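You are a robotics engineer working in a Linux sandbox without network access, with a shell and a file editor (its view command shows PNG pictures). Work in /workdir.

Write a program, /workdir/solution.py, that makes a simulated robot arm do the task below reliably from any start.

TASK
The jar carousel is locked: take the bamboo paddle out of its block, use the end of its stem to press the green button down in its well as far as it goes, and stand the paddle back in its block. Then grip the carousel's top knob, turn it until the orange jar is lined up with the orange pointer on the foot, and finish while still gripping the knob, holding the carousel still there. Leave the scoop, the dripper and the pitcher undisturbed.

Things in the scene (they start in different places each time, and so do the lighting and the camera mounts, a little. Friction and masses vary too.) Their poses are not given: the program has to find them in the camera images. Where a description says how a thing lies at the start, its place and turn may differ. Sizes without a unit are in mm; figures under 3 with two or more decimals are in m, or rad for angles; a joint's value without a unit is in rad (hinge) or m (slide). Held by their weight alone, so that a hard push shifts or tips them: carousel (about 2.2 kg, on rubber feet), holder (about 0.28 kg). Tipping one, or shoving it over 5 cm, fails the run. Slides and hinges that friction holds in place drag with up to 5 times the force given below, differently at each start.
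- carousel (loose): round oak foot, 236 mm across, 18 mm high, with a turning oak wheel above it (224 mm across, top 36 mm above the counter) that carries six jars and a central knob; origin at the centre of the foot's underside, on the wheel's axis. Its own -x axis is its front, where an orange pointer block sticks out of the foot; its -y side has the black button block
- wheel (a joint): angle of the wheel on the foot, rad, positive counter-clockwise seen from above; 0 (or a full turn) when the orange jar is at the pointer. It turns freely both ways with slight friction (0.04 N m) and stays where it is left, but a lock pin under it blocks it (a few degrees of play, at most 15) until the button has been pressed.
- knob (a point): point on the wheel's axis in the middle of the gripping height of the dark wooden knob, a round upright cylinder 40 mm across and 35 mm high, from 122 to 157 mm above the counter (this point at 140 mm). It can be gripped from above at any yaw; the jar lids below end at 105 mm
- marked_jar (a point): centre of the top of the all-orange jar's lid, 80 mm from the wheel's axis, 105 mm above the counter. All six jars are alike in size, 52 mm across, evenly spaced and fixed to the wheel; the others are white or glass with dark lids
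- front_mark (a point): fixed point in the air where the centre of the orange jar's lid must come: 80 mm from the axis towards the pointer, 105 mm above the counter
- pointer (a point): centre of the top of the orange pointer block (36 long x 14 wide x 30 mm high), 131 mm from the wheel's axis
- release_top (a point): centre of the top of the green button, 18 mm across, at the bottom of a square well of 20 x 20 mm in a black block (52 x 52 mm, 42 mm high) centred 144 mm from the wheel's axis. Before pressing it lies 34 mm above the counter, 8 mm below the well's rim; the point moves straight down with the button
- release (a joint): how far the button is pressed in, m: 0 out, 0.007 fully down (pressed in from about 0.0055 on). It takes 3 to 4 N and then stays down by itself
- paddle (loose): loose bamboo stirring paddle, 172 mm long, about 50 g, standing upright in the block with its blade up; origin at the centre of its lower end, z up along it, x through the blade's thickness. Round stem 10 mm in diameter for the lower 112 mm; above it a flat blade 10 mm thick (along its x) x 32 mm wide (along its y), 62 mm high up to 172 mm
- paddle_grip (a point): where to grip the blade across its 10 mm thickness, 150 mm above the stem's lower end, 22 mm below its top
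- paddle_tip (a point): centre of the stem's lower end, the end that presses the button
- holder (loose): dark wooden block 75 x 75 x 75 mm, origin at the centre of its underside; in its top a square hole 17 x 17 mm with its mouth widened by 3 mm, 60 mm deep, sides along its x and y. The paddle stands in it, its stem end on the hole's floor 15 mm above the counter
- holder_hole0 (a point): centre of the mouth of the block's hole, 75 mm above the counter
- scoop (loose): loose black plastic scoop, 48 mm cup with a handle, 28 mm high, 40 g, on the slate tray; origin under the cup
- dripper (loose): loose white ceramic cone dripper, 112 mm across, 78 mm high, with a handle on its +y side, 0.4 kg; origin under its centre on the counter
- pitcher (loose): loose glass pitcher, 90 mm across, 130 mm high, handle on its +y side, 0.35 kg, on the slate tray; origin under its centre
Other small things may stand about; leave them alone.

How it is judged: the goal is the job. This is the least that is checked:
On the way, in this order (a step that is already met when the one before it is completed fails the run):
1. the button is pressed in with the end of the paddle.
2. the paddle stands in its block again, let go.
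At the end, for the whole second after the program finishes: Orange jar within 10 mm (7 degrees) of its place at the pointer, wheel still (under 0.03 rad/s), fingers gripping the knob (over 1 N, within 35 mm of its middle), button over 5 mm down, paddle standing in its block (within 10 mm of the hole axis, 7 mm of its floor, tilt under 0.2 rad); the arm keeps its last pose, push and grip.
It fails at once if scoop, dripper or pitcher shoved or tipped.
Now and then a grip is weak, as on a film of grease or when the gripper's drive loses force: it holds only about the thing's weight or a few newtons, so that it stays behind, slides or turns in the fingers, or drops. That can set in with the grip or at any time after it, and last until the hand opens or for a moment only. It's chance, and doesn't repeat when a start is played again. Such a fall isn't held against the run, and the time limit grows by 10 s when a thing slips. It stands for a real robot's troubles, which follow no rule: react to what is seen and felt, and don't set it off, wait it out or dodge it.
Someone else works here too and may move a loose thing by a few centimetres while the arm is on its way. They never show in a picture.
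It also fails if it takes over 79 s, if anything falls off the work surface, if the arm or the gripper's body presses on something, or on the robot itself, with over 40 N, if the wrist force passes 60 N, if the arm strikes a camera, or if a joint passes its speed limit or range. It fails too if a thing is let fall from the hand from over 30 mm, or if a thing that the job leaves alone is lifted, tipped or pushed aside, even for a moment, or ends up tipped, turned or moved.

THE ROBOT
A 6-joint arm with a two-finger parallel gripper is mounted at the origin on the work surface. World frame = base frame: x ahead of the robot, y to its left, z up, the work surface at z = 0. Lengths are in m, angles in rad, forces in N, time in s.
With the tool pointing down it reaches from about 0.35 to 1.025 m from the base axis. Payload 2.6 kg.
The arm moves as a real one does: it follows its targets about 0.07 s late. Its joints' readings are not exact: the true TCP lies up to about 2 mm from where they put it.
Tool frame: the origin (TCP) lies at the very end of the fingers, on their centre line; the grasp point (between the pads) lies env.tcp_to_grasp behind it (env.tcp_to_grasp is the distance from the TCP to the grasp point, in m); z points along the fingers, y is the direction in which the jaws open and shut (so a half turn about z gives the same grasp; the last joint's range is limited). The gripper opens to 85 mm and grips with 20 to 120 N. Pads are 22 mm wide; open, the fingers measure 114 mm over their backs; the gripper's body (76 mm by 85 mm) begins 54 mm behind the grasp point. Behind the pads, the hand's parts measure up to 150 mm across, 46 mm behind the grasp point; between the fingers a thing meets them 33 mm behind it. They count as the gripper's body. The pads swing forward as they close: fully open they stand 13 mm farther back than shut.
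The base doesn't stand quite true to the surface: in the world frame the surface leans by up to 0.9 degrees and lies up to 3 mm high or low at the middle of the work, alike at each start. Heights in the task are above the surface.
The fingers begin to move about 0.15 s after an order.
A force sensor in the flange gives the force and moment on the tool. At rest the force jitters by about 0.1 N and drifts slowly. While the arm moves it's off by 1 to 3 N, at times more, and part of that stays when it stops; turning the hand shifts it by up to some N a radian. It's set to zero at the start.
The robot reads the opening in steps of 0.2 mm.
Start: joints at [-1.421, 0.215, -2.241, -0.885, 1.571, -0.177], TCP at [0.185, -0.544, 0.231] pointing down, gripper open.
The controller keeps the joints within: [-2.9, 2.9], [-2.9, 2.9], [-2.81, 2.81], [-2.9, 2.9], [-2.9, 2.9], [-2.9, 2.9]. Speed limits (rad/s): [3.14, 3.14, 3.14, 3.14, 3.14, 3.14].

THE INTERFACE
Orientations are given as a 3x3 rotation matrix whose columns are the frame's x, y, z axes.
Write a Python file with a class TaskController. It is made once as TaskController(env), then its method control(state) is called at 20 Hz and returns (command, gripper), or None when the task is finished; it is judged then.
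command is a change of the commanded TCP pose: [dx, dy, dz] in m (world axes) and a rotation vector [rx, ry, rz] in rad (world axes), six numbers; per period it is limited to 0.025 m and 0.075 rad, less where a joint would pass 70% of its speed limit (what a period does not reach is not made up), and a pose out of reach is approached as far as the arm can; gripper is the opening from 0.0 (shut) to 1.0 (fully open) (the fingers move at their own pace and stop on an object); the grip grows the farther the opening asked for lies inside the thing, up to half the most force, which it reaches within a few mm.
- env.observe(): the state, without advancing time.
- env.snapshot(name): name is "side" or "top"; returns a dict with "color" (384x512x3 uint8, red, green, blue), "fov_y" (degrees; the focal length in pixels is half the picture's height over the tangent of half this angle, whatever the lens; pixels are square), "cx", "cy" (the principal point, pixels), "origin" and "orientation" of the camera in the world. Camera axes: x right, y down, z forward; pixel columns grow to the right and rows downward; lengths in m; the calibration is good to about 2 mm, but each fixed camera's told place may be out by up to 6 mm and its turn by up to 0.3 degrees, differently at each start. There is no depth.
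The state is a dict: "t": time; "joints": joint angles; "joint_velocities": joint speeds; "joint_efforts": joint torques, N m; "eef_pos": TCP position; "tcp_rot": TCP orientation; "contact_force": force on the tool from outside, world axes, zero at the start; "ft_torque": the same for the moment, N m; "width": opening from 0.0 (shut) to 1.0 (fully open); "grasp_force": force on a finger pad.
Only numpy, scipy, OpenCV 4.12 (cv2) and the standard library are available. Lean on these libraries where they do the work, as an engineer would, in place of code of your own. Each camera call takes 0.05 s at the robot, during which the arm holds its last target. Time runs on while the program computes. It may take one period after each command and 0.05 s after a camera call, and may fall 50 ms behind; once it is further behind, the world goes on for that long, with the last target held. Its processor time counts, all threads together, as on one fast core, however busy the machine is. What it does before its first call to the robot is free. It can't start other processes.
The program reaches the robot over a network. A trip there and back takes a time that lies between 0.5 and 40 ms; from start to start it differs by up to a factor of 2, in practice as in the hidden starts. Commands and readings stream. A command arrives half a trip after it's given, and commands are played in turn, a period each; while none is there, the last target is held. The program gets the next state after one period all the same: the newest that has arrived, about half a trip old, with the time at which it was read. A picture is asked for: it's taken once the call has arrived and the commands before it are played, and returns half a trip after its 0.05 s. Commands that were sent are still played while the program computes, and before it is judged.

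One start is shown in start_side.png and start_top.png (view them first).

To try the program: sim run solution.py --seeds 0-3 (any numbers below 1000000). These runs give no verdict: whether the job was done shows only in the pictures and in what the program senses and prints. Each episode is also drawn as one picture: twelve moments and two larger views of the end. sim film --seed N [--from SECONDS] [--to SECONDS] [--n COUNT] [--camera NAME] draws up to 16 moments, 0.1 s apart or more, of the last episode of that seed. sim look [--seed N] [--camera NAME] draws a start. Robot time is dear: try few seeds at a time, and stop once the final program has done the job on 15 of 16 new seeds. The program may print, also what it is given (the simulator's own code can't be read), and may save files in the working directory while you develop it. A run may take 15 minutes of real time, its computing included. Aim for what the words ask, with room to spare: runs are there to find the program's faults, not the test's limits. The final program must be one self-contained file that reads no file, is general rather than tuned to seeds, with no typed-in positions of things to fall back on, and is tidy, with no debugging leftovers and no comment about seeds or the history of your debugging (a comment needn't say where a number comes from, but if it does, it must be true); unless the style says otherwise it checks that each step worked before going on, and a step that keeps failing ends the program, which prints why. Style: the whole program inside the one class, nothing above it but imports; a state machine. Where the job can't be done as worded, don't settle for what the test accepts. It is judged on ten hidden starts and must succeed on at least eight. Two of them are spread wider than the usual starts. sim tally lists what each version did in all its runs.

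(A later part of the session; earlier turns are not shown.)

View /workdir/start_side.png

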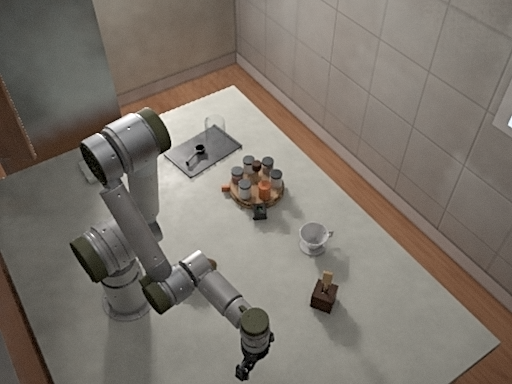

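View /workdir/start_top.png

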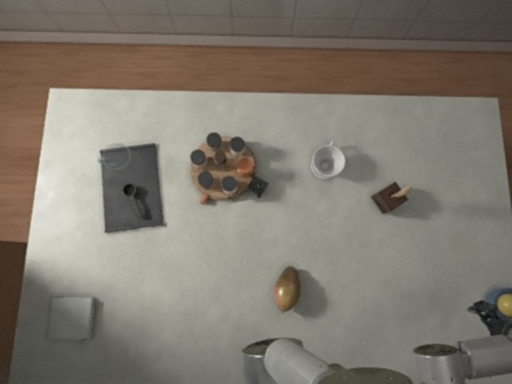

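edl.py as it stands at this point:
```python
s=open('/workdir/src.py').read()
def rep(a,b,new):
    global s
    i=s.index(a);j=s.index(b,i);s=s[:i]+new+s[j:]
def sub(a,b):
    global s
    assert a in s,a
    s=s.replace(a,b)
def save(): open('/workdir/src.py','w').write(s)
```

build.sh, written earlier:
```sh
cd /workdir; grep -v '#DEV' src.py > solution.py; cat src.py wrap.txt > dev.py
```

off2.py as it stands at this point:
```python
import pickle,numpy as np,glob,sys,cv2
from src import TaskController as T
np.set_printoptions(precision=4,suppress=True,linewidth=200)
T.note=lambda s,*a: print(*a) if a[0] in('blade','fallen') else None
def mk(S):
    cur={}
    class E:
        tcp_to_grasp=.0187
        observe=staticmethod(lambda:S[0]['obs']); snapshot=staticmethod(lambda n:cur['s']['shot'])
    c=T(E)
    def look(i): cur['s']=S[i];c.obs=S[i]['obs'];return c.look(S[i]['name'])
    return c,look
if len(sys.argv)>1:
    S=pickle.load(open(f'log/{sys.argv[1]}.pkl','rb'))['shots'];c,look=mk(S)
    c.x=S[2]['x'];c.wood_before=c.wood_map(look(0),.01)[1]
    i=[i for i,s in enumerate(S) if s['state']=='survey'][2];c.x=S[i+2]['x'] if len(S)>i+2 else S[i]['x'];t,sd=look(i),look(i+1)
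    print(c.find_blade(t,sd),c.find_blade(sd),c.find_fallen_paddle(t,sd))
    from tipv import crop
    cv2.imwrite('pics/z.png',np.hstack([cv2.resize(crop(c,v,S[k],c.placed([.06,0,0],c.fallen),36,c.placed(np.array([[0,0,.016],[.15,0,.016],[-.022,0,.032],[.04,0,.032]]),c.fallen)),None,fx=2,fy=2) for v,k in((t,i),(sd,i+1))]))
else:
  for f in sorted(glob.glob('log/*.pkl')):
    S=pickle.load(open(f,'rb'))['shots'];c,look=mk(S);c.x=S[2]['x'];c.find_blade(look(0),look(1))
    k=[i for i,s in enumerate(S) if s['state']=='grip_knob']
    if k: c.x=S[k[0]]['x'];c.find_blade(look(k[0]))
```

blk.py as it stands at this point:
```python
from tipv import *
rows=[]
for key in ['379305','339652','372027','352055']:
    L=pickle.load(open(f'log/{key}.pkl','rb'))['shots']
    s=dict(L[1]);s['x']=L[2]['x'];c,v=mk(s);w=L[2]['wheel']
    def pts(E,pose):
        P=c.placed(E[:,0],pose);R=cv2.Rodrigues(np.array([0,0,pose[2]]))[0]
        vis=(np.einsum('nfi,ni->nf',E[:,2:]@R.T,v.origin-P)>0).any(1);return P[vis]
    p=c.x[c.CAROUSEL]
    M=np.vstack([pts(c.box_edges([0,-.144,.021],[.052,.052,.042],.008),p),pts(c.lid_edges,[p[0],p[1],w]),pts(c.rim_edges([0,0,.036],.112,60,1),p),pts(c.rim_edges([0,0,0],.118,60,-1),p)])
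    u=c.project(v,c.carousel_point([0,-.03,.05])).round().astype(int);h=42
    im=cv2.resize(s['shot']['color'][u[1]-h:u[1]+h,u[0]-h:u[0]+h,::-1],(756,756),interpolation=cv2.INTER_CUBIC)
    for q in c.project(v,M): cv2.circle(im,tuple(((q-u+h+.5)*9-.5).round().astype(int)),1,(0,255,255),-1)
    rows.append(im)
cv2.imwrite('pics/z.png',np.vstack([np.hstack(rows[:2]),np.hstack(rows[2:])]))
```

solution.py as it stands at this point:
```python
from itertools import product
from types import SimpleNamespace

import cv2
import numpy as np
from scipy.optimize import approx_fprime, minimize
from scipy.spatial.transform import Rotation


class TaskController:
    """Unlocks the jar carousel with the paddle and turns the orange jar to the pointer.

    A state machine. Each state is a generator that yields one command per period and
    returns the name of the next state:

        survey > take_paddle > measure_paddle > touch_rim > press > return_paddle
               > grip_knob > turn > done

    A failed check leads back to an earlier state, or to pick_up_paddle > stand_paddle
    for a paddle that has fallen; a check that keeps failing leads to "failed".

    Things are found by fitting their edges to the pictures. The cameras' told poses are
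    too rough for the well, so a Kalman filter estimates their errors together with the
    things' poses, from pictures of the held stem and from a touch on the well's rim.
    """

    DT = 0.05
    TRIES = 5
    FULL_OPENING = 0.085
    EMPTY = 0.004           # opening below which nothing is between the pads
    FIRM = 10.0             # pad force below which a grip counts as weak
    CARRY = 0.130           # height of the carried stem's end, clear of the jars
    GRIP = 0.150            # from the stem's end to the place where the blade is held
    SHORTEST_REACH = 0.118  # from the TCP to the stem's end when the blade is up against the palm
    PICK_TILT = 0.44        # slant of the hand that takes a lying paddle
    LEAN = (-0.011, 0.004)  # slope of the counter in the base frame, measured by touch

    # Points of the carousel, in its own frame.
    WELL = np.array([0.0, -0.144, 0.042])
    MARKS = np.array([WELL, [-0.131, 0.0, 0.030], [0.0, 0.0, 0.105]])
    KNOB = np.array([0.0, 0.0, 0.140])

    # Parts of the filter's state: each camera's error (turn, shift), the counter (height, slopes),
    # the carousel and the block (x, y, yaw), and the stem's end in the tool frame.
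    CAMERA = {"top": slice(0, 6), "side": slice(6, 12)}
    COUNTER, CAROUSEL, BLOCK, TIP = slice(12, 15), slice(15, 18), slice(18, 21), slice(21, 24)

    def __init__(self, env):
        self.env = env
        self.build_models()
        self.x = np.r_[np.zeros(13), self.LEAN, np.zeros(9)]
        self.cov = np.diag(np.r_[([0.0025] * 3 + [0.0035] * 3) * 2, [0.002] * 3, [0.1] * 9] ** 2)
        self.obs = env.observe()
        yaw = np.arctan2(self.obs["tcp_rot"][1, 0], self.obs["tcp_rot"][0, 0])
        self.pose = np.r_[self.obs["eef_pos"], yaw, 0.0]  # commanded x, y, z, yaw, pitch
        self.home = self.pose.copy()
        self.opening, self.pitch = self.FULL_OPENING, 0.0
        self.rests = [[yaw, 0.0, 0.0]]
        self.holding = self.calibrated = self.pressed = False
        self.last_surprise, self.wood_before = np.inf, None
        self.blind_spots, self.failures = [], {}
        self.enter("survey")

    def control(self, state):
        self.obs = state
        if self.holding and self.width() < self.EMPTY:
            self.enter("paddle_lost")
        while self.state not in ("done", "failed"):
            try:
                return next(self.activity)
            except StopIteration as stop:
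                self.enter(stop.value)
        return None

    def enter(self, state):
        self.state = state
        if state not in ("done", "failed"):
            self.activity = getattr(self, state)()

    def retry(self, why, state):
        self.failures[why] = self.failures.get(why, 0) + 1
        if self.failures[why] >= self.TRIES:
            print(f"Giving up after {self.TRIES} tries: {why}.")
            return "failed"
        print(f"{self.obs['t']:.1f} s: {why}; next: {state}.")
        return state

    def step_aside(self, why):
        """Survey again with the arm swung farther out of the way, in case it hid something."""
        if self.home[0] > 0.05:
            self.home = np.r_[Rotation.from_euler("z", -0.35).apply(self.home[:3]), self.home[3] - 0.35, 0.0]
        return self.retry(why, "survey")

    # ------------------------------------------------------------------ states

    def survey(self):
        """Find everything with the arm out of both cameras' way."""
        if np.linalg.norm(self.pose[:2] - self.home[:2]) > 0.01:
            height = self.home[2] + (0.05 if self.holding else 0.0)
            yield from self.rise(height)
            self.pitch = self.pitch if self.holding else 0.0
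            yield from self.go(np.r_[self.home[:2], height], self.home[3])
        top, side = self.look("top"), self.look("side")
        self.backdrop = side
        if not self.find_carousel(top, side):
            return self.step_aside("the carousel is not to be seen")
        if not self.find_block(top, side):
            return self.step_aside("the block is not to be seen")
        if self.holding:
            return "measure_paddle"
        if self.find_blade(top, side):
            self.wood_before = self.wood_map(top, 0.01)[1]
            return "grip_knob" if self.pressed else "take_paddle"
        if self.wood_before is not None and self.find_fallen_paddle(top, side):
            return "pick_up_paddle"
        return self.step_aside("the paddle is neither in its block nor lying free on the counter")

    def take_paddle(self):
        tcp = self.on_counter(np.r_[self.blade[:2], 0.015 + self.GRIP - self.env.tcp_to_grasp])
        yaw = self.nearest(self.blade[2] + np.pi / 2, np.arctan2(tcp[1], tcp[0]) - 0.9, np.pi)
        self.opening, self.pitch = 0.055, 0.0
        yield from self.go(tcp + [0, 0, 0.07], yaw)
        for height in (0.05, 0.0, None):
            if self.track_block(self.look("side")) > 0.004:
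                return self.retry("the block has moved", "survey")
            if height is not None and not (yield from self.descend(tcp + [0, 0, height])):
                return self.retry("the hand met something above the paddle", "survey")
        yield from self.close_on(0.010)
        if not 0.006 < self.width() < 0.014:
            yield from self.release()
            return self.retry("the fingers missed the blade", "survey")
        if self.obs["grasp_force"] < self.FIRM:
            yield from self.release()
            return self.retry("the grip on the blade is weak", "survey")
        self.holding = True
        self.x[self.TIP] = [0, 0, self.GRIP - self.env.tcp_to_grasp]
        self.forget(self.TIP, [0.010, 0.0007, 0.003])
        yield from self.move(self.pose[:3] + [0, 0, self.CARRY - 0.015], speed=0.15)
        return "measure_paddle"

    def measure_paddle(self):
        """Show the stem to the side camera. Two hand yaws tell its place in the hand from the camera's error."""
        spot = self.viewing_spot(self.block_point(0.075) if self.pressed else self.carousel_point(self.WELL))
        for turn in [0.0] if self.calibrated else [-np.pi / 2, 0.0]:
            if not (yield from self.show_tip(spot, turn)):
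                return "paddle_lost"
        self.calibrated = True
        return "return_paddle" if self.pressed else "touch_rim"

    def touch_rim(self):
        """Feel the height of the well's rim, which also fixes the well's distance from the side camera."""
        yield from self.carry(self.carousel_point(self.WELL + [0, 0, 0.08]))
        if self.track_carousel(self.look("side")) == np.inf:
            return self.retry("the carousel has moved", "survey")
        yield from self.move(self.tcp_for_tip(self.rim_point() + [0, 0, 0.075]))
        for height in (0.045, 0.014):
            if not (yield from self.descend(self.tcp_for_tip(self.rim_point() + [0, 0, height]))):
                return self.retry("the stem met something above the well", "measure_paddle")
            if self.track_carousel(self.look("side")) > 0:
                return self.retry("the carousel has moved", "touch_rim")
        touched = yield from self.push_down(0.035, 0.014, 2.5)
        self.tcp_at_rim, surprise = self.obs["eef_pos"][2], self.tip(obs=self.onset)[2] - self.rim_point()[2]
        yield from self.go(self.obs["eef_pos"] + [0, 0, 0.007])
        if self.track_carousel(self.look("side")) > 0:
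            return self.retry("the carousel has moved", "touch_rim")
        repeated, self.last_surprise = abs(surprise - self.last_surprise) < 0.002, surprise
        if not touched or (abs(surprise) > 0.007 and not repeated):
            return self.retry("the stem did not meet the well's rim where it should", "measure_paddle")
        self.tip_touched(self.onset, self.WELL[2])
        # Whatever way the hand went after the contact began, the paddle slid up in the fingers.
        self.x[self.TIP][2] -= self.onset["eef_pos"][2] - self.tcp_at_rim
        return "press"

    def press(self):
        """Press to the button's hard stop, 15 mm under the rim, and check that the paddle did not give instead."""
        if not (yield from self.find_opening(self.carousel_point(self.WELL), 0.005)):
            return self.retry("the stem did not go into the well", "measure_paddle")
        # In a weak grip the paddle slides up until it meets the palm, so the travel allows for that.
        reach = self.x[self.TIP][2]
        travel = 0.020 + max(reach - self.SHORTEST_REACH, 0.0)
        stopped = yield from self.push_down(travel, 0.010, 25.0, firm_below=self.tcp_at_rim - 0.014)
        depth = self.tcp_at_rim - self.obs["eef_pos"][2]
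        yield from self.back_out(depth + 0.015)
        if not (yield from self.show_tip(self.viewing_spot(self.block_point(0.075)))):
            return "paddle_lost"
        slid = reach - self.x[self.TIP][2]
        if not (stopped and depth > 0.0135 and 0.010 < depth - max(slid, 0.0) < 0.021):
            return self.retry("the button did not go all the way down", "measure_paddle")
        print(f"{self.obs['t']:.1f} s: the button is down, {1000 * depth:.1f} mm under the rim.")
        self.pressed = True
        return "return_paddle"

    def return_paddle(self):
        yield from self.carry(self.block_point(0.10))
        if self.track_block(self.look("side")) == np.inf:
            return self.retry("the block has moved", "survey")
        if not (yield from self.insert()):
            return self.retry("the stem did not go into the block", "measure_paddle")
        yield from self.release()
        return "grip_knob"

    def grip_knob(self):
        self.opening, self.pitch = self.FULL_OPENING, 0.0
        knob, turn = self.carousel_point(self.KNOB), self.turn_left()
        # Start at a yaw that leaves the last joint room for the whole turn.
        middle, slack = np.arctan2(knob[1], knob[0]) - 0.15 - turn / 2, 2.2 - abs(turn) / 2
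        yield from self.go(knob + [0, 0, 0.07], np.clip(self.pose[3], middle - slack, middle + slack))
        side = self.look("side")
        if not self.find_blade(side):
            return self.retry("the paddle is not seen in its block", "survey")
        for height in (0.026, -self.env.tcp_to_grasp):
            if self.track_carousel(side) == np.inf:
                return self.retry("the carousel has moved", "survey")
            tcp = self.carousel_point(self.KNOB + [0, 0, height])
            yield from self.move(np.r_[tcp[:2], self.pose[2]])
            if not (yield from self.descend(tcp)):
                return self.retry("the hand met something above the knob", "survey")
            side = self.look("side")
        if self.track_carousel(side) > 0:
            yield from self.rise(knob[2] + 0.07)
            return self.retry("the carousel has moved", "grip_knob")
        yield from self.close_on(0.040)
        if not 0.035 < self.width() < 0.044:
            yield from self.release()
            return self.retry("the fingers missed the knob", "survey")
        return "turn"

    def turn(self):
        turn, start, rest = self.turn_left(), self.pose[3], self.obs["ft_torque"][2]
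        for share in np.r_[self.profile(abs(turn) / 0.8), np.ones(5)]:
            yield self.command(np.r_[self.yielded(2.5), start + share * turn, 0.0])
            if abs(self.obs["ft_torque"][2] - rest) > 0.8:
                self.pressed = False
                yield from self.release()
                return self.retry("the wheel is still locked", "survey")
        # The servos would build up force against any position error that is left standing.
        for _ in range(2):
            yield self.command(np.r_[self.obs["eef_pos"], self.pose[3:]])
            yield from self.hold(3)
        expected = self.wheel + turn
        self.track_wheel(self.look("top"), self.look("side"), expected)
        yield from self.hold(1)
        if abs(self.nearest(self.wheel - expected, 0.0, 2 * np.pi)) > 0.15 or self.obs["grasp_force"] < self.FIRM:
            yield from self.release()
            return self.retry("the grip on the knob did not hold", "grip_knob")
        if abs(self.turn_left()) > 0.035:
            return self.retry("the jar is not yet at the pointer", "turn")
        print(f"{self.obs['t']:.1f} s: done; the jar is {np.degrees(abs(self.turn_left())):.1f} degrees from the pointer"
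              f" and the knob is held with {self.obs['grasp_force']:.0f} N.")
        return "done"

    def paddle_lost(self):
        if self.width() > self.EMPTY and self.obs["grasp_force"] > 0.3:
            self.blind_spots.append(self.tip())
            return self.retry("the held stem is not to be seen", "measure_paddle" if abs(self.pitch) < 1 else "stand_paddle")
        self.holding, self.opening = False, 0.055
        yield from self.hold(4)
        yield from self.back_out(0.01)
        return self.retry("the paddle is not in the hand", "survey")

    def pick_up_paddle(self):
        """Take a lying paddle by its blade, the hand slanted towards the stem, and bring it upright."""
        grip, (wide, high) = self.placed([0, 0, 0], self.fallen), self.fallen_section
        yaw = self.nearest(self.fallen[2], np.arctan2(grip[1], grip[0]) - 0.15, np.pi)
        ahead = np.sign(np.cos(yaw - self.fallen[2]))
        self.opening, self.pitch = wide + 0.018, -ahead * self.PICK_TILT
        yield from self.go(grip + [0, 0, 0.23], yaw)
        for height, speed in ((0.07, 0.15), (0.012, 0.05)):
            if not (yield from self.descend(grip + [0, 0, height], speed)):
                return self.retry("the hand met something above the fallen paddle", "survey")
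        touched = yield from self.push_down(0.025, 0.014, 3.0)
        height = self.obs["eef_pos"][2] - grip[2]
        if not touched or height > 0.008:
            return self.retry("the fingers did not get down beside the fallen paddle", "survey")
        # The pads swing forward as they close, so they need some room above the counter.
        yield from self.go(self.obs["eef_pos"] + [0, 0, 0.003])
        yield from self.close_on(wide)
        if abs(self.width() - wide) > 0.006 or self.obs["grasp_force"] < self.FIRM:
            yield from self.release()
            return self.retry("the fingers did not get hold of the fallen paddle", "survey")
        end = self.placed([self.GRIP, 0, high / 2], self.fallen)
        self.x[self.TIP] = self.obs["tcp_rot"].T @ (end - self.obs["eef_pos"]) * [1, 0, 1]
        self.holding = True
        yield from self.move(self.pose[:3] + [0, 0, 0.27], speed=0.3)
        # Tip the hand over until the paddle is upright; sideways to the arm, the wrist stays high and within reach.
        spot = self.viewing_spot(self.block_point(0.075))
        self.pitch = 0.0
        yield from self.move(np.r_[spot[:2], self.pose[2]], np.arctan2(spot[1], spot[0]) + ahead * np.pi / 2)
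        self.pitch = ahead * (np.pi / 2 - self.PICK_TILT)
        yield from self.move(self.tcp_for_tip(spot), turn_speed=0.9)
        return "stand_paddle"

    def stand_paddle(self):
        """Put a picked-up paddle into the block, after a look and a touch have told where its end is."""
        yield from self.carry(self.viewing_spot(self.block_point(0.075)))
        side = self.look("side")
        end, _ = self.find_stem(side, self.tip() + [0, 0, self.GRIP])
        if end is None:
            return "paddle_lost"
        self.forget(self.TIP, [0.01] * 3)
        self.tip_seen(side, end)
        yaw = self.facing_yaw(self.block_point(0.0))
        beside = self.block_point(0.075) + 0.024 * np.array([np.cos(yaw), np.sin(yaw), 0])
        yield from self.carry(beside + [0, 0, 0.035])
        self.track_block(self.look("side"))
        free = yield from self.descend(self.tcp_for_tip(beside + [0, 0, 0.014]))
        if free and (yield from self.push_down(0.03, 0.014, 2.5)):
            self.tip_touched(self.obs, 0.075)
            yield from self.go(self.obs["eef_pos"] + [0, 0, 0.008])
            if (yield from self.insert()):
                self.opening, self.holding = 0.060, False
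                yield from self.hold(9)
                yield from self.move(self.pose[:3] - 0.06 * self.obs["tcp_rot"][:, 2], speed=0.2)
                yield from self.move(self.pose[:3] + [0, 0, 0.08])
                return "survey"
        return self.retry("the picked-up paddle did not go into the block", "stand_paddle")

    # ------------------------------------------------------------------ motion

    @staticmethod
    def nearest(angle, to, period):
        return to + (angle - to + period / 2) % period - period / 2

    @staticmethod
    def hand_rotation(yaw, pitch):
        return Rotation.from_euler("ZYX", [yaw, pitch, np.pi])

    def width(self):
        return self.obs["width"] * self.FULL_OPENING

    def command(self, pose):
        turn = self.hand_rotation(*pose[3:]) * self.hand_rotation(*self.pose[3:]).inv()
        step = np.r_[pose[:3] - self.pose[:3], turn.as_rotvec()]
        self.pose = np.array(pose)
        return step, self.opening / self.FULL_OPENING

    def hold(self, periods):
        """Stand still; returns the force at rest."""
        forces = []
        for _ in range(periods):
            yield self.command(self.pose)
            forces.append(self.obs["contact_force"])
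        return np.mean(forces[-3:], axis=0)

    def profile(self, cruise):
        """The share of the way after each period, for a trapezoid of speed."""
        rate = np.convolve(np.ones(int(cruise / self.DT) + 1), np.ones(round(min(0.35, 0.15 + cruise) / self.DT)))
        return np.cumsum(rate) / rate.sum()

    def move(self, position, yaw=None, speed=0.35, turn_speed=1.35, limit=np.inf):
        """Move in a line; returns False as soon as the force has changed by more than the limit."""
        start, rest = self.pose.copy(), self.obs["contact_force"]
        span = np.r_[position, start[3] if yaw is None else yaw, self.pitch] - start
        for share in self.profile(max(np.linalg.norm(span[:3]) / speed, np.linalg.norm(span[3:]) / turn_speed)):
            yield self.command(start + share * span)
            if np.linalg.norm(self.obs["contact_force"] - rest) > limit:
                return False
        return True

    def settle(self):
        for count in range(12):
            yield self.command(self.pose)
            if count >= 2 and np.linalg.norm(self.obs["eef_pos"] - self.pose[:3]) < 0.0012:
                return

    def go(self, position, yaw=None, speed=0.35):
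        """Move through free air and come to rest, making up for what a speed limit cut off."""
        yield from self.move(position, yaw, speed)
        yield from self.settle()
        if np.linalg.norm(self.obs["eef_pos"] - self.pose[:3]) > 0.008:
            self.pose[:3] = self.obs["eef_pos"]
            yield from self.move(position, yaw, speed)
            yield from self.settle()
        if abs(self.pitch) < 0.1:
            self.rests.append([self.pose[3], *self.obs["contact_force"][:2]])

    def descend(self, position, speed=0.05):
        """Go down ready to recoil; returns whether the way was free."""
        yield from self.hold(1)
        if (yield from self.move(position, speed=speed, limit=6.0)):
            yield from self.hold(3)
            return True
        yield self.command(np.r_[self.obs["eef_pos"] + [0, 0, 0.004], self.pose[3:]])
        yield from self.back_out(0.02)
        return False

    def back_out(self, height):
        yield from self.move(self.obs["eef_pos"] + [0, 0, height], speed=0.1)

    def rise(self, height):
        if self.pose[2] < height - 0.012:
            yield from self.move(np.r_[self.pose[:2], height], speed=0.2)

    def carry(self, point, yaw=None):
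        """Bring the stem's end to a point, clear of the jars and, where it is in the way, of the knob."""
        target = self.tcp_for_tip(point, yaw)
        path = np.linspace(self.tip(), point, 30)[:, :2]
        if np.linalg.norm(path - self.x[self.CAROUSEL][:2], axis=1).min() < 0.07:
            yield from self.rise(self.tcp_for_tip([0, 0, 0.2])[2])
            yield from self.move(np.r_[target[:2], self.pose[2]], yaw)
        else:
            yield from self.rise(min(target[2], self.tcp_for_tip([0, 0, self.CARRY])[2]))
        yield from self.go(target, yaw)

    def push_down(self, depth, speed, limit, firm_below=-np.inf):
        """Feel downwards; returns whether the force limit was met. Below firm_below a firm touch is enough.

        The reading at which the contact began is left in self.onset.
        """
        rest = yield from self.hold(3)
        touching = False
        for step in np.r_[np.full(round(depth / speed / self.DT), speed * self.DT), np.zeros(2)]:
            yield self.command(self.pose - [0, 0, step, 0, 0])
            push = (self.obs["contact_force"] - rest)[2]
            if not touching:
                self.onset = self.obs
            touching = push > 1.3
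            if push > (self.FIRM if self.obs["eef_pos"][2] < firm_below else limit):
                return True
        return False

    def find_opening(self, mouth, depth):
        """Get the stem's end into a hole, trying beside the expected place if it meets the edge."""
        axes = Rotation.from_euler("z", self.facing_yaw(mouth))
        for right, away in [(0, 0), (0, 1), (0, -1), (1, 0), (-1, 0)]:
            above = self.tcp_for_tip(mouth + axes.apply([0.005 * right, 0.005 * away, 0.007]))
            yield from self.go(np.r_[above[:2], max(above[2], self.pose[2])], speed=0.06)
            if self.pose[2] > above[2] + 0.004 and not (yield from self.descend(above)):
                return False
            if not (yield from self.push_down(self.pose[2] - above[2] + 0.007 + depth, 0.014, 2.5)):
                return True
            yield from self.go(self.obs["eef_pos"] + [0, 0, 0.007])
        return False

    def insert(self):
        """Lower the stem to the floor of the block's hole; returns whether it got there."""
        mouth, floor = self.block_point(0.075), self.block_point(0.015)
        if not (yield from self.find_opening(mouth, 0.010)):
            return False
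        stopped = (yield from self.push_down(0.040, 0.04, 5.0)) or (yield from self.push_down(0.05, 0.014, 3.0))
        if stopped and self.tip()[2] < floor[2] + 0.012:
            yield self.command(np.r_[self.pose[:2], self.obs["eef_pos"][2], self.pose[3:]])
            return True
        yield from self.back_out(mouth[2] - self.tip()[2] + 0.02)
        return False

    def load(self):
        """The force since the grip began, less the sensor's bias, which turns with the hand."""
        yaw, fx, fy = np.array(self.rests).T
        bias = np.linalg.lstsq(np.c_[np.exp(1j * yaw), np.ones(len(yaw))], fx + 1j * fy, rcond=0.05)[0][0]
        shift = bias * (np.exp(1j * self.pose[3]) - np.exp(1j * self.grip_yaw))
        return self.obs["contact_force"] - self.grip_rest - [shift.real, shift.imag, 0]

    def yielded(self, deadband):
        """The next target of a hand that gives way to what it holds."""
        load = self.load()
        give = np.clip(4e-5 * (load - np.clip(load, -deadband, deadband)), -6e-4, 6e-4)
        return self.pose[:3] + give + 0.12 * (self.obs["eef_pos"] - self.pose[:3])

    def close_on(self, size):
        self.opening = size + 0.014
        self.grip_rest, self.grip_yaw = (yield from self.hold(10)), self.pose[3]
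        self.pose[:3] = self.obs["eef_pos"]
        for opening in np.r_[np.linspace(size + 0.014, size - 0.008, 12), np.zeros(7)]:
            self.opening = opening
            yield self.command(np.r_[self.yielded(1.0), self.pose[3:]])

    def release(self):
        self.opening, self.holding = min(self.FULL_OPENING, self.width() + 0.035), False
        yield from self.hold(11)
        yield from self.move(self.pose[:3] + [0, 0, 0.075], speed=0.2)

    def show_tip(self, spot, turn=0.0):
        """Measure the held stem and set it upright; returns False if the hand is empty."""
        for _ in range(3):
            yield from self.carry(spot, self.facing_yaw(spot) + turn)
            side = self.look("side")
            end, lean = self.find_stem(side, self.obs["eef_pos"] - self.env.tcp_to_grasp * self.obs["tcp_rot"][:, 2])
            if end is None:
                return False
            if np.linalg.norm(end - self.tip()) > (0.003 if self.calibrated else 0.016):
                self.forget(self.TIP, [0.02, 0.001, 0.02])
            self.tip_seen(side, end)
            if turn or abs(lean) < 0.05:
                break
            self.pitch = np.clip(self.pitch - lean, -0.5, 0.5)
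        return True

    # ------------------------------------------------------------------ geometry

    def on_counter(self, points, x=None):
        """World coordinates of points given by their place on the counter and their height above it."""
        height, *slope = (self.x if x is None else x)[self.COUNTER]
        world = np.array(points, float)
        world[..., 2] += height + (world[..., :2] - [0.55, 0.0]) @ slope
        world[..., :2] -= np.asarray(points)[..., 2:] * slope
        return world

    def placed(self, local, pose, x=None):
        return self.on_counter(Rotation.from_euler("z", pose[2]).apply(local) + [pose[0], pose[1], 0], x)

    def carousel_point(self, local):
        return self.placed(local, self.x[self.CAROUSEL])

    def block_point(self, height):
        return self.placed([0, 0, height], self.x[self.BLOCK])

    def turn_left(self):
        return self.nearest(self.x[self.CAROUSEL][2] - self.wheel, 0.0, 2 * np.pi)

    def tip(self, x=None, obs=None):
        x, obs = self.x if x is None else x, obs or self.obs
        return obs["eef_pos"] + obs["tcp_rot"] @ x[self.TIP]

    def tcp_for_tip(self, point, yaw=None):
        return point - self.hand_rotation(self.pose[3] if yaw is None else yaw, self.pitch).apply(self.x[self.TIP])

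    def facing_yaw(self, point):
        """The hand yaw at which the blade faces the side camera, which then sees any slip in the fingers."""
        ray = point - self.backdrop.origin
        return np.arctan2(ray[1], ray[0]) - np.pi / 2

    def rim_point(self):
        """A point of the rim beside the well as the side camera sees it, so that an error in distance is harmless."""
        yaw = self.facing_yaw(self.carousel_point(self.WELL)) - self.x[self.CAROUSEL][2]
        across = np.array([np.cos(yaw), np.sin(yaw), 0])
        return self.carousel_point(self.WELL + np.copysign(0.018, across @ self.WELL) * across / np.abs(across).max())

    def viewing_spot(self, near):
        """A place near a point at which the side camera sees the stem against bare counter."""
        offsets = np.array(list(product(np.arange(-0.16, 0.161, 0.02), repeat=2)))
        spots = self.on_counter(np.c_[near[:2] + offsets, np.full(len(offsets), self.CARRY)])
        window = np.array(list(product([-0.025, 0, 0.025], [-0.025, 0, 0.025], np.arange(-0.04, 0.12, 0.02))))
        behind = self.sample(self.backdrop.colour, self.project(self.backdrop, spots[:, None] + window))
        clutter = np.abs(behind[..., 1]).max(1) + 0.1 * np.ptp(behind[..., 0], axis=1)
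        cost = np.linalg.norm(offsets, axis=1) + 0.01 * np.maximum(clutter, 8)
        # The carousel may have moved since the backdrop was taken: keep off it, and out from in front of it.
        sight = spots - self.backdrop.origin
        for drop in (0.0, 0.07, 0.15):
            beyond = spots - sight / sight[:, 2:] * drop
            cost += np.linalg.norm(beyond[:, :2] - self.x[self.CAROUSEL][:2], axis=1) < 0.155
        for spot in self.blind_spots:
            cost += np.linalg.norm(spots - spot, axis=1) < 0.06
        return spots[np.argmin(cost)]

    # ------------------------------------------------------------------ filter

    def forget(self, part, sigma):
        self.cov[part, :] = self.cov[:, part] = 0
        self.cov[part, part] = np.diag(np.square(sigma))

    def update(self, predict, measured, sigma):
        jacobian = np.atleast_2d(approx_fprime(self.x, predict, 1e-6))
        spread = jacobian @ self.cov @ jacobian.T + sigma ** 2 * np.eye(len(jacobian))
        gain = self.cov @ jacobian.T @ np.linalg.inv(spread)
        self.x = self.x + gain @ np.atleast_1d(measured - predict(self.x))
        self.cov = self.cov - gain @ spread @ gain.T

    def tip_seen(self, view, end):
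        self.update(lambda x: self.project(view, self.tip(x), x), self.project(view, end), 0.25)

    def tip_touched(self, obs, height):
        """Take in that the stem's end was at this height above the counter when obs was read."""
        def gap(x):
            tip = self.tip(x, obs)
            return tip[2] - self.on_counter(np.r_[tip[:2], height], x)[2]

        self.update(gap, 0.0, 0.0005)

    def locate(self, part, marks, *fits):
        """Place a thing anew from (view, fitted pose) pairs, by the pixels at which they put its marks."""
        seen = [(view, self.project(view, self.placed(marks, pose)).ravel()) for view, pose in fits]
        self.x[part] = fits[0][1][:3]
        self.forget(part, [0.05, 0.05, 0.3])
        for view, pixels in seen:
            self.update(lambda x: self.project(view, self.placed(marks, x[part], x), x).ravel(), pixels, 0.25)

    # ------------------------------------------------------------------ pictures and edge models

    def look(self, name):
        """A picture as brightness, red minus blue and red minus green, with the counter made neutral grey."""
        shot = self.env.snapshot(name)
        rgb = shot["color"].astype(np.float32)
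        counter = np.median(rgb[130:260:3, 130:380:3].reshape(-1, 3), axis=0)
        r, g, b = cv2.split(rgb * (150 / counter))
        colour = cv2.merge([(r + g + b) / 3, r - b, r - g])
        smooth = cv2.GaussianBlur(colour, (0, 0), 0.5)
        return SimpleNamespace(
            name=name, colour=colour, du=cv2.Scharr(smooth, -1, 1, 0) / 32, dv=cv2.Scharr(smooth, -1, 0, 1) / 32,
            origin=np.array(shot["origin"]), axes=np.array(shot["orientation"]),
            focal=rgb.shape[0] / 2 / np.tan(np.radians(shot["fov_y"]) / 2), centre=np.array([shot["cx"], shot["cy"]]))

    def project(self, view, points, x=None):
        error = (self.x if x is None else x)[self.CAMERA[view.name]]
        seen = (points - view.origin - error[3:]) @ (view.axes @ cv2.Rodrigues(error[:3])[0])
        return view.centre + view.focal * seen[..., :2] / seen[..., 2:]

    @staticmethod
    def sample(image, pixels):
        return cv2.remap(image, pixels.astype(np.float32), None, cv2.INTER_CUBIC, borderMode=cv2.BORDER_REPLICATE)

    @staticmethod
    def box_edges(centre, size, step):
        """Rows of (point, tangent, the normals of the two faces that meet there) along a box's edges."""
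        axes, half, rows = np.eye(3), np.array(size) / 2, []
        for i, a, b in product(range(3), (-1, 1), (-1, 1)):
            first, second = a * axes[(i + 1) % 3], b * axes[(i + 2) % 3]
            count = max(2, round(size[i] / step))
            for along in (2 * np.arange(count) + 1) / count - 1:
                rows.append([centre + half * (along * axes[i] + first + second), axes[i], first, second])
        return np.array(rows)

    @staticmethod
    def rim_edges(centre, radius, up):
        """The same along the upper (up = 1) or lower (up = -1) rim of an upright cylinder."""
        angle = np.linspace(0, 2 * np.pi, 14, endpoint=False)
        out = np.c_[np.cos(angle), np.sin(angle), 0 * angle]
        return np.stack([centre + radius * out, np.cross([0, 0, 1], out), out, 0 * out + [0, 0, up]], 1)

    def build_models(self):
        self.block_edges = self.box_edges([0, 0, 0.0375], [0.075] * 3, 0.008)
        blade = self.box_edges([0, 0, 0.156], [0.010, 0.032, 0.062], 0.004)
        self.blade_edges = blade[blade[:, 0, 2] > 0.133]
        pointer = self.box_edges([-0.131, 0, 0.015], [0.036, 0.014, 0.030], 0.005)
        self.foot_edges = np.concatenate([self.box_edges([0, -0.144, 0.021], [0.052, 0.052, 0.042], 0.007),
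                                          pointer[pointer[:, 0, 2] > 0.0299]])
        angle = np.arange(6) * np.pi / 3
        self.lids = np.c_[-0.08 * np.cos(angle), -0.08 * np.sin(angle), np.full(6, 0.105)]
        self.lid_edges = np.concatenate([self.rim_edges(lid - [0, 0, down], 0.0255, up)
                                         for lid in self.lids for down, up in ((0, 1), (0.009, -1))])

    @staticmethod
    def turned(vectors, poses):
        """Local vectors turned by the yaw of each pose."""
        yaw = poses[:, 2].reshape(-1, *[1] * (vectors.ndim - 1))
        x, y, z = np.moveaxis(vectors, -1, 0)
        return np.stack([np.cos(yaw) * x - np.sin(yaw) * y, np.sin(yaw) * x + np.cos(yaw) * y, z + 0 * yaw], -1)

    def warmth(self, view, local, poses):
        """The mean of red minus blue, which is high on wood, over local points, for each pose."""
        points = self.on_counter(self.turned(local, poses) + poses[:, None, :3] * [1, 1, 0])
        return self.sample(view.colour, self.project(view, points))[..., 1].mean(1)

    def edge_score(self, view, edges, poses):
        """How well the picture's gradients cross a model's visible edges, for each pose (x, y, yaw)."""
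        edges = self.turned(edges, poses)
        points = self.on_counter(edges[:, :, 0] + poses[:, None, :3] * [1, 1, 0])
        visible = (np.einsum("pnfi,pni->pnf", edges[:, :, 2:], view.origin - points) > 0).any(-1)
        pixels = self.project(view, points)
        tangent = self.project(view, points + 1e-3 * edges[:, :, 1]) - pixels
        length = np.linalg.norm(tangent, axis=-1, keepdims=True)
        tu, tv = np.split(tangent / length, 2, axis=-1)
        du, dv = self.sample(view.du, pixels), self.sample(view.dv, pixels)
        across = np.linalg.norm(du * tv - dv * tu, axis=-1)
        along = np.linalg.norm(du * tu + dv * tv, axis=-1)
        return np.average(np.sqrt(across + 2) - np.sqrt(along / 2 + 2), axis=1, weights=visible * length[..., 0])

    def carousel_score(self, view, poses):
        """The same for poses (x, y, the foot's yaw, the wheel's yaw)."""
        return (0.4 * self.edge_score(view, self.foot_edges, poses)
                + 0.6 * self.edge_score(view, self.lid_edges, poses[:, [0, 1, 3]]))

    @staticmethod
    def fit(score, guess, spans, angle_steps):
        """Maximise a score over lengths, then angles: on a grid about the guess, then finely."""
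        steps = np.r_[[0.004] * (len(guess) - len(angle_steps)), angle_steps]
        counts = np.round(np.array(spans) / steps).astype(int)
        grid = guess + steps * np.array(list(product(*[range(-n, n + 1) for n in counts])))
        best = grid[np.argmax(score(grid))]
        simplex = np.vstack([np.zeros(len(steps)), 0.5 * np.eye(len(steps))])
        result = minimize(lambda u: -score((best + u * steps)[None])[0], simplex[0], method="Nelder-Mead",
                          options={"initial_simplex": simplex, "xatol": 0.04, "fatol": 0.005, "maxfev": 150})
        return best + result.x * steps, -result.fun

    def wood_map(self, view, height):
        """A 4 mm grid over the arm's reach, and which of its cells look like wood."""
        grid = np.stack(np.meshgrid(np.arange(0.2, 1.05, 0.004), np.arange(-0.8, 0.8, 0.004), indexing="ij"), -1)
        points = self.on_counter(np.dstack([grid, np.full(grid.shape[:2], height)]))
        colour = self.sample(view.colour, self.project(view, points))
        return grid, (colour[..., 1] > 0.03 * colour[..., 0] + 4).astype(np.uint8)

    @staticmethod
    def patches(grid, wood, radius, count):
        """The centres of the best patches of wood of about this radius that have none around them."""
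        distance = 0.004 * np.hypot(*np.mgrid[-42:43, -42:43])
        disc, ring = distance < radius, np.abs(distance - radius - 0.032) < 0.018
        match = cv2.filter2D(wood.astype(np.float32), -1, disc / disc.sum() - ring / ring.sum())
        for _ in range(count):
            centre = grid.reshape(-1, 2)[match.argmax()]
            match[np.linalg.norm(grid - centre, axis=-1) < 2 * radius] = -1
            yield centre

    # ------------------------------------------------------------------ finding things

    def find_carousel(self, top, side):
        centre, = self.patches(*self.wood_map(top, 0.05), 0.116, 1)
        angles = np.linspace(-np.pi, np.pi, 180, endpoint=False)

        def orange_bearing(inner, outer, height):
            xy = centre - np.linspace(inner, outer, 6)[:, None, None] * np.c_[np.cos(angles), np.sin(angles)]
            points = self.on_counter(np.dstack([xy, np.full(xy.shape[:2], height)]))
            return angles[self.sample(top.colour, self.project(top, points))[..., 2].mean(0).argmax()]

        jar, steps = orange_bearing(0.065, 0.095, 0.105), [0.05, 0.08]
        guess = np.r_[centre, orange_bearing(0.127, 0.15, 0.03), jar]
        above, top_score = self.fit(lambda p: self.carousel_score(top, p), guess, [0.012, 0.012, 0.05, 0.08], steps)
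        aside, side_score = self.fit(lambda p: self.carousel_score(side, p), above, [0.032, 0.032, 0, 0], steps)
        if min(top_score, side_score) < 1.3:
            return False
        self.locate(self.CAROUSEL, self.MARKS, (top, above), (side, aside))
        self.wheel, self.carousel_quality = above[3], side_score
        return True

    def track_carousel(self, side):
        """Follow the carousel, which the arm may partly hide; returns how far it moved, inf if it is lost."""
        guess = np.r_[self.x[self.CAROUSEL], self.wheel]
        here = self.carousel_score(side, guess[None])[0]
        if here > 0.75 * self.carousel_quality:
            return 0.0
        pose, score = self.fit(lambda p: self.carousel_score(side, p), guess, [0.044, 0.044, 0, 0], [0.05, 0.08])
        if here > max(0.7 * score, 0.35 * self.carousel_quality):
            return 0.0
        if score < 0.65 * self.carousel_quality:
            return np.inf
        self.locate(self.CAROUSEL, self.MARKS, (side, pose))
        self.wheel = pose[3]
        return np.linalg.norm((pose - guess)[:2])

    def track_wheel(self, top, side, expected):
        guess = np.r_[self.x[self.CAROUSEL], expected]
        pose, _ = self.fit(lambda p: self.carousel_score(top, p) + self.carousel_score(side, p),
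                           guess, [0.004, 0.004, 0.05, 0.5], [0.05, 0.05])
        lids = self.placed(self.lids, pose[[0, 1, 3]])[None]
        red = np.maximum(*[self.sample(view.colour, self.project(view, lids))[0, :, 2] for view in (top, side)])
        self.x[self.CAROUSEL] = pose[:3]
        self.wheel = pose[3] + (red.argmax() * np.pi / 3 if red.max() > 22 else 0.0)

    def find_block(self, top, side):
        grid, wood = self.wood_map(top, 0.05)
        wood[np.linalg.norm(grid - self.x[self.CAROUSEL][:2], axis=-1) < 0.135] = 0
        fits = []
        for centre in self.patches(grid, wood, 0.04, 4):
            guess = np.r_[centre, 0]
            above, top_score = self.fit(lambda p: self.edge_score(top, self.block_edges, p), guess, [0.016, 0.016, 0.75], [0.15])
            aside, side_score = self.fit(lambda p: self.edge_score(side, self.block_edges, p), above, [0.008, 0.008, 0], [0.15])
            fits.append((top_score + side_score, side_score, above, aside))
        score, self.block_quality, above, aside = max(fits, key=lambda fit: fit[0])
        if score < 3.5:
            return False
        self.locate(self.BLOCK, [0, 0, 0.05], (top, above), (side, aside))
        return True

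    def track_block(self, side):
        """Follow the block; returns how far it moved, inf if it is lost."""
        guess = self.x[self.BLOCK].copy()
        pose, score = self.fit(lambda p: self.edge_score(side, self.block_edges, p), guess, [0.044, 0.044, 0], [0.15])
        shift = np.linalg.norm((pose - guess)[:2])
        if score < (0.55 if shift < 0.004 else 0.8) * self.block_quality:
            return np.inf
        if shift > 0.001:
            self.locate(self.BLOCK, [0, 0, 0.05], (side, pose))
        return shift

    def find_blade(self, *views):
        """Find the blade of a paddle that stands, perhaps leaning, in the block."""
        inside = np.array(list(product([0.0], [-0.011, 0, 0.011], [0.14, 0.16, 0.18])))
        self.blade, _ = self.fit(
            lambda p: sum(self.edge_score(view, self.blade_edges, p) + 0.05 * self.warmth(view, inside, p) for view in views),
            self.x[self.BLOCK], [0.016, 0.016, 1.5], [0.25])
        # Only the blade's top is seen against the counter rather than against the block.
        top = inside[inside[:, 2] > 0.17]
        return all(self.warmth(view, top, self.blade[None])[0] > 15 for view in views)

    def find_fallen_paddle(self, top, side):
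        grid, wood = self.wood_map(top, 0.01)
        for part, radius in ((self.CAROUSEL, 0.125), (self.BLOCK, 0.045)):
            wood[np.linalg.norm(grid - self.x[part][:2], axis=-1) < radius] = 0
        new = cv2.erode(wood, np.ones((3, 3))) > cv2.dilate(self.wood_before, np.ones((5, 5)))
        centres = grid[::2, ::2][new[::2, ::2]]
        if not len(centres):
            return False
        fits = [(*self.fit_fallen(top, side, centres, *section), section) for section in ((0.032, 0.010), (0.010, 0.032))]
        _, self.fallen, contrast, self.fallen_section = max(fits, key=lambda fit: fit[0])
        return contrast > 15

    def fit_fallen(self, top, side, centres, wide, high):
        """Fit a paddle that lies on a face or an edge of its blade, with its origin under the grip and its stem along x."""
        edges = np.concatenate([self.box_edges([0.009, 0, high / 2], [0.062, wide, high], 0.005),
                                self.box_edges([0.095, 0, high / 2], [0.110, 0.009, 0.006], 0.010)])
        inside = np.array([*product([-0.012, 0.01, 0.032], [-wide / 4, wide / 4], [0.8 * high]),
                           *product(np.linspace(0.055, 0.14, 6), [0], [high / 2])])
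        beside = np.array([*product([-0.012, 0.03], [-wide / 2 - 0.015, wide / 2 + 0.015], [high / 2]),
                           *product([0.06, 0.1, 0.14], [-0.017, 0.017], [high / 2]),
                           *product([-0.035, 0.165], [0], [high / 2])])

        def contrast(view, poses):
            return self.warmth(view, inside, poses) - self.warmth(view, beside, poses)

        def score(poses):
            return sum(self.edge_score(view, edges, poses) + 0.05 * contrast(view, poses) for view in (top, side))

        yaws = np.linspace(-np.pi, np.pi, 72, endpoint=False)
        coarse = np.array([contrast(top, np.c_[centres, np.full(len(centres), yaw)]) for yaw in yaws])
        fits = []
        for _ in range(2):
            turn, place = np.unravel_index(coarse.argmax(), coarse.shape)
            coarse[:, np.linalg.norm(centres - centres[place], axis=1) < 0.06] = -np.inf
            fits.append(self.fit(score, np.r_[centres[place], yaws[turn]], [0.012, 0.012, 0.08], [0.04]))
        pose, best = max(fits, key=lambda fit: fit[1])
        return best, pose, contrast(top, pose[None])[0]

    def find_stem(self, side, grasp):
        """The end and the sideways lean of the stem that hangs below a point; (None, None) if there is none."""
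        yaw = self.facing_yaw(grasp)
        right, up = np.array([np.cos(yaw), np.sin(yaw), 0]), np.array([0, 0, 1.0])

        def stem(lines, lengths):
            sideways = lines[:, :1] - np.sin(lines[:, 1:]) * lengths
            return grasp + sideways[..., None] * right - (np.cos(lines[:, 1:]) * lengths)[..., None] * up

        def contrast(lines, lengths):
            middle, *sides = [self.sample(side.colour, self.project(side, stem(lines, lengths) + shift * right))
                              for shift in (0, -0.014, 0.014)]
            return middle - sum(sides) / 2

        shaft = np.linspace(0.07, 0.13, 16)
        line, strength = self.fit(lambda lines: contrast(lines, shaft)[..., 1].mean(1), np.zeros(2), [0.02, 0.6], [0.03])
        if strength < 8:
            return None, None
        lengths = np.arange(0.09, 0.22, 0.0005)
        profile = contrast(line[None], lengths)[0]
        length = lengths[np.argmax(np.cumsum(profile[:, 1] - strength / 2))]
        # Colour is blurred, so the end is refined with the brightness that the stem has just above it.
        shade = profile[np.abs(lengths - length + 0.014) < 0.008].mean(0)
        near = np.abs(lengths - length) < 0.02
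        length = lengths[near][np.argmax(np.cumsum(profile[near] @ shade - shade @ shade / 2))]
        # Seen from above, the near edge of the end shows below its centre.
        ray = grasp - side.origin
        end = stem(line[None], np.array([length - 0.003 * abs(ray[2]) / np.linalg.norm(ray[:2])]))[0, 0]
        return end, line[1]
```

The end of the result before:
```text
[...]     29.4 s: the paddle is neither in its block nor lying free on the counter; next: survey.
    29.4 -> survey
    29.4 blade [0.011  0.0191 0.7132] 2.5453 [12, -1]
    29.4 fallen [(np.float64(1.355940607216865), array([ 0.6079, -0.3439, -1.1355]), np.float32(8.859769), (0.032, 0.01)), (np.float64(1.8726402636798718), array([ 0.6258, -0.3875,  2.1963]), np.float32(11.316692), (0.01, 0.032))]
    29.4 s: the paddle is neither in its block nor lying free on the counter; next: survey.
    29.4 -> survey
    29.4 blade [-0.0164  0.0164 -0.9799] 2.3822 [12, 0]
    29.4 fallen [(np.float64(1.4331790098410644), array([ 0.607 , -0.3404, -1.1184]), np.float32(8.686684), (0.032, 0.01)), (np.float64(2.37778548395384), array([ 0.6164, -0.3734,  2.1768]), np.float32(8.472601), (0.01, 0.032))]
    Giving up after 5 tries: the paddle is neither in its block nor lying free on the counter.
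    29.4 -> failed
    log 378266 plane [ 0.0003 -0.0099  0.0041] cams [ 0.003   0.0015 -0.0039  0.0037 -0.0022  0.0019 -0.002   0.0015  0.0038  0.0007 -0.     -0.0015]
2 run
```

```bash
cd /workdir; python off2.py 378266 >/dev/null; cp pics/z.png pics/z1.png; python - <<'E'
import re
s=open('/workdir/off2.py').read().replace("if s['state']=='survey'][2]","if s['state']=='survey'][int(sys.argv[2]) if len(sys.argv)>2 else 2]")
open('/workdir/off2.py','w').write(s)
E
python off2.py 349276 4 | tail -1; python -c "
import cv2,numpy as np
cv2.imwrite('/workdir/pics/z.png',np.vstack([cv2.imread('/workdir/pics/z1.png'),cv2.imread('/workdir/pics/z.png')]))"
```

View /workdir/pics/z.png

```text
False False True
```

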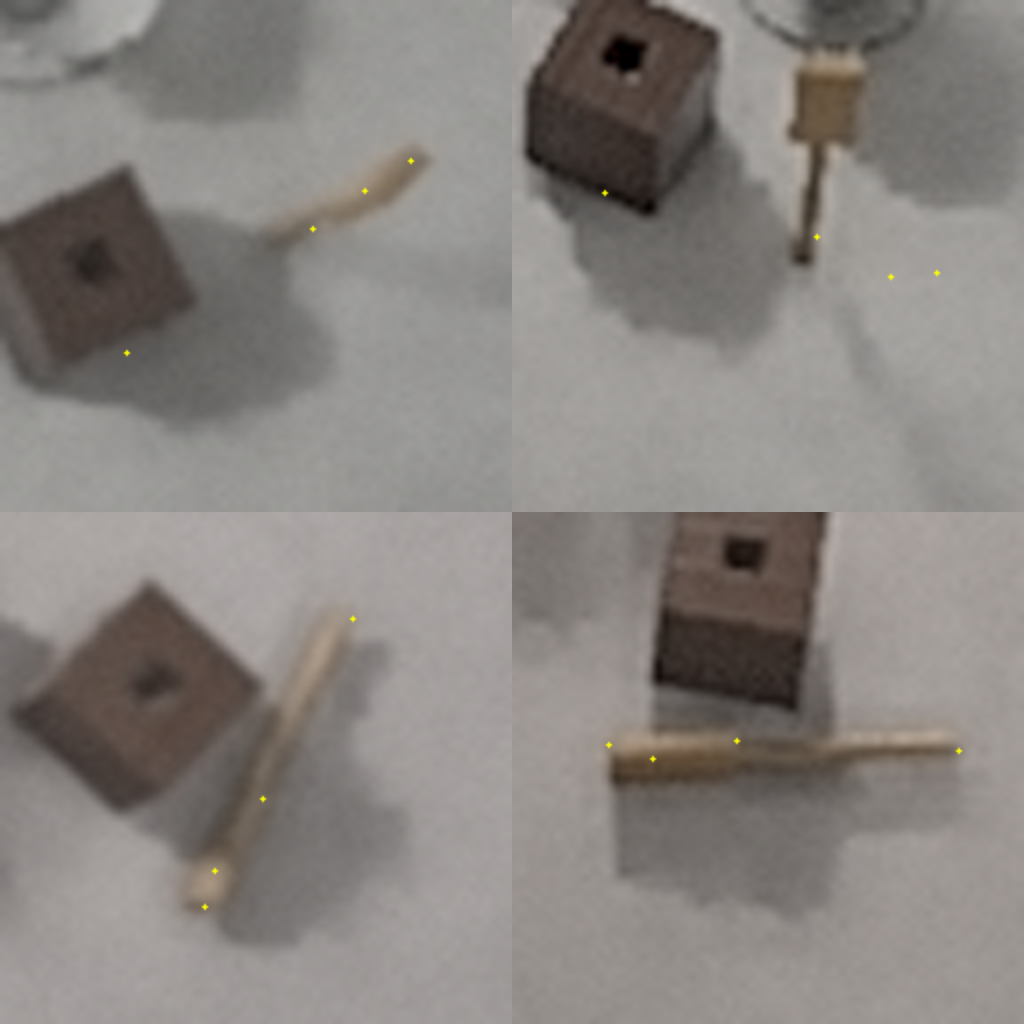

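```bash
cd /workdir; cat > ed.py <<'E'
from edl import *
rep("        if self.find_blade(top, side):","        return self.step_aside(\"the paddle is neither",'''        if self.find_blade([top, side], self.x[self.BLOCK], self.HOLE_FLOOR):
            self.top_before = top
            return "grip_knob" if self.pressed else "take_paddle"
        if self.top_before and self.find_upright_paddle(top, side):
            return "take_paddle"
        if self.top_before and self.find_fallen_paddle(top, side):
            return "pick_up_paddle"
''')
sub("the paddle is neither in its block nor lying free on the counter","the paddle is neither in its block nor free on the counter")
sub("self.last_surprise, self.wood_before","self.last_surprise, self.top_before")
sub("0.015 + self.GRIP - self.env","self.blade_base + self.GRIP - self.env")
sub("self.CARRY - 0.015]","self.CARRY - self.blade_base]")
sub("self.block_point(0.075), self.block_point(0.015)","self.block_point(0.075), self.block_point(self.HOLE_FLOOR)")
edl=__import__('edl'); edl.s=edl.s.replace("block_point(0.075)","block_point(self.BLOCK_TOP)").replace("self.tip_touched(self.obs, 0.075)","self.tip_touched(self.obs, self.BLOCK_TOP)")
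sub("    # Points of the carousel","    BLOCK_TOP, HOLE_FLOOR = 0.075, 0.015\n\n    # Points of the carousel")
sub("if not self.find_blade(side):","if not self.find_blade([side], self.x[self.BLOCK], self.HOLE_FLOOR):")
sub('''        blade = self.box_edges([0, 0, 0.156], [0.010, 0.032, 0.062], 0.004)
        self.blade_edges = blade[blade[:, 0, 2] > 0.133]
''','')
rep("    def find_blade","        if not len(centres)",'''    def find_blade(self, views, guess, base):
        """Find the blade of a paddle that stands, perhaps leaning, near a place, its end at the height base."""
        edges = self.box_edges([0, 0, base + 0.141], [0.010, 0.032, 0.062], 0.004)
        edges = edges[edges[:, 0, 2] > base + 0.118]
        inside = np.array(list(product([0.0], [-0.011, 0, 0.011], base + np.array([0.125, 0.145, 0.165]))))
        self.blade_base = base
        self.blade, score = self.fit(
            lambda p: sum(self.edge_score(view, edges, p) + 0.05 * self.warmth(view, inside, p) for view in views),
            guess, [0.016, 0.016, 1.5], [0.25])
        # Only the blade's top is seen against the counter rather than against the block.
        crest = inside[inside[:, 2] > base + 0.16]
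        self.note('blade', self.blade - guess, score, [round(float(self.warmth(view, crest, self.blade[None])[0])) for view in views]) #DEV
        return score > 2.2 * len(views) and all(self.warmth(view, crest, self.blade[None])[0] > 15 for view in views)

    def new_wood(self, top, height):
        """Places where wood has appeared since the paddle was last seen in its block."""
        grid, wood = self.wood_map(top, height)
        for part, radius in ((self.CAROUSEL, 0.125), (self.BLOCK, 0.045)):
            wood[np.linalg.norm(grid - self.x[part][:2], axis=-1) < radius] = 0
        new = cv2.erode(wood, np.ones((2, 2))) > cv2.dilate(self.wood_map(self.top_before, height)[1], np.ones((5, 5)))
        return grid[::2, ::2][new[::2, ::2]]

    def find_upright_paddle(self, top, side):
        """Find a paddle that has landed standing on the counter."""
        centres = self.new_wood(top, 0.14)
        if not len(centres):
            return False
        poses, axis = np.c_[centres, np.zeros(len(centres))], np.linspace([0, 0, 0.02], [0, 0, 0.16], 8)
        warmth = np.minimum(self.warmth(top, axis, poses), self.warmth(side, axis, poses))
        self.note('upright', warmth.max()) #DEV
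        return warmth.max() > 12 and self.find_blade([top, side], poses[warmth.argmax()], 0.0)

    def find_fallen_paddle(self, top, side):
        centres = self.new_wood(top, 0.01)
''')
sub("return contrast > 15","return contrast > 13")
sub('''    A failed check leads back to an earlier state, or to pick_up_paddle > stand_paddle
    for a paddle that has fallen; a check that keeps failing leads to "failed".''','''    A failed check leads back to an earlier state. A dropped paddle leads through paddle_lost
    and survey to pick_up_paddle > stand_paddle. A check that keeps failing leads to "failed".''')
save()
E
python ed.py; cat > off3.py <<'E'
import sys;sys.argv=sys.argv[:1]
exec(open('off2.py').read().split('if len(sys.argv)')[0])
T.note=lambda s,*a: print('   ',*a) if a[0] in('blade','upright') else None
for key,n in(('378266',2),('349276',4),('379532',2),('362136',2)):
    S=pickle.load(open(f'log/{key}.pkl','rb'))['shots'];c,look=mk(S);c.top_before=look(0)
    i=[i for i,s in enumerate(S) if s['state']=='survey'][n];c.x=S[i+2]['x'];t,sd=look(i),look(i+1)
    print(key,c.find_blade([t,sd],c.x[c.BLOCK],.015),c.find_upright_paddle(t,sd),c.find_fallen_paddle(t,sd),getattr(c,'fallen_section',0))
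r=[]
T.note=lambda s,*a: r.append((round(float(a[2]),1),a[3])) if a[0]=='blade' else None
for f in sorted(glob.glob('log/*.pkl')):
    S=pickle.load(open(f,'rb'))['shots'];c,look=mk(S);c.x=S[2]['x'];assert c.find_blade([look(0),look(1)],c.x[c.BLOCK],.015)
    k=[i for i,s in enumerate(S) if s['state']=='grip_knob']
    if k: c.x=S[k[0]]['x'];c.find_blade([look(k[0])],c.x[c.BLOCK],.015)
print([x for x in r if len(x[1])==2]);print([x for x in r if len(x[1])==1])
E
python off3.py; bash build.sh; awk 'length>125{print FILENAME": "FNR": "length}' solution.py; wc -l solution.py
```

```text
    blade [0.0102 0.0185 0.8282] 2.536780474730346 [12, -1]
    upright 22.908861
    blade [0.0024 0.0026 0.8254] 7.618855854097833 [27, 34]
378266 False True False (0.01, 0.032)
    blade [-0.0117  0.0016  1.5676] 3.4604647186385837 [12, 2]
    upright 12.657503
    blade [0.0044 0.0129 0.7705] 4.649473903897323 [20, 16]
349276 False True True (0.01, 0.032)
    blade [-0.0168 -0.0056  1.2575] 3.694259630975962 [13, 0]
    upright 15.651956
    blade [-0.02    0.0041  1.5704] 4.3101753750391225 [28, 28]
379532 False False True (0.01, 0.032)
    blade [ 0.003   0.0119 -0.7691] 2.990003259252628 [12, 1]
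    upright 1.458555
362136 False False True (0.032, 0.01)
[(7.5, [36, 29]), (7.4, [32, 30]), (7.5, [28, 28]), (7.6, [36, 30]), (6.7, [27, 24]), (7.0, [27, 28]), (6.0, [30, 24]), (6.7, [32, 29]), (6.5, [33, 25]), (6.5, [34, 36]), (6.6, [30, 25]), (7.8, [33, 40]), (7.2, [31, 20]), (7.5, [26, 29]), (7.9, [32, 33]), (7.5, [34, 37]), (7.3, [28, 30]), (6.7, [35, 29]), (8.3, [35, 28]), (8.0, [30, 31]), (7.3, [23, 36]), (6.3, [30, 27]), (7.0, [31, 29]), (7.8, [29, 30]), (6.4, [35, 26]), (8.1, [32, 47]), (7.9, [36, 42])]
[(5.0, [30]), (4.4, [28]), (4.1, [24]), (4.2, [27]), (3.0, [20]), (4.6, [30]), (3.5, [27]), (4.7, [32]), (2.8, [25]), (3.4, [32]), (4.4, [28]), (4.9, [39]), (4.6, [35]), (4.4, [32]), (4.6, [38]), (4.1, [31]), (4.1, [30]), (5.3, [28]), (3.9, [32]), (4.3, [34]), (4.1, [30]), (5.1, [31]), (3.7, [24]), (5.1, [34])]
solution.py: 746: 129
solution.py: 747: 128
858 solution.py
```

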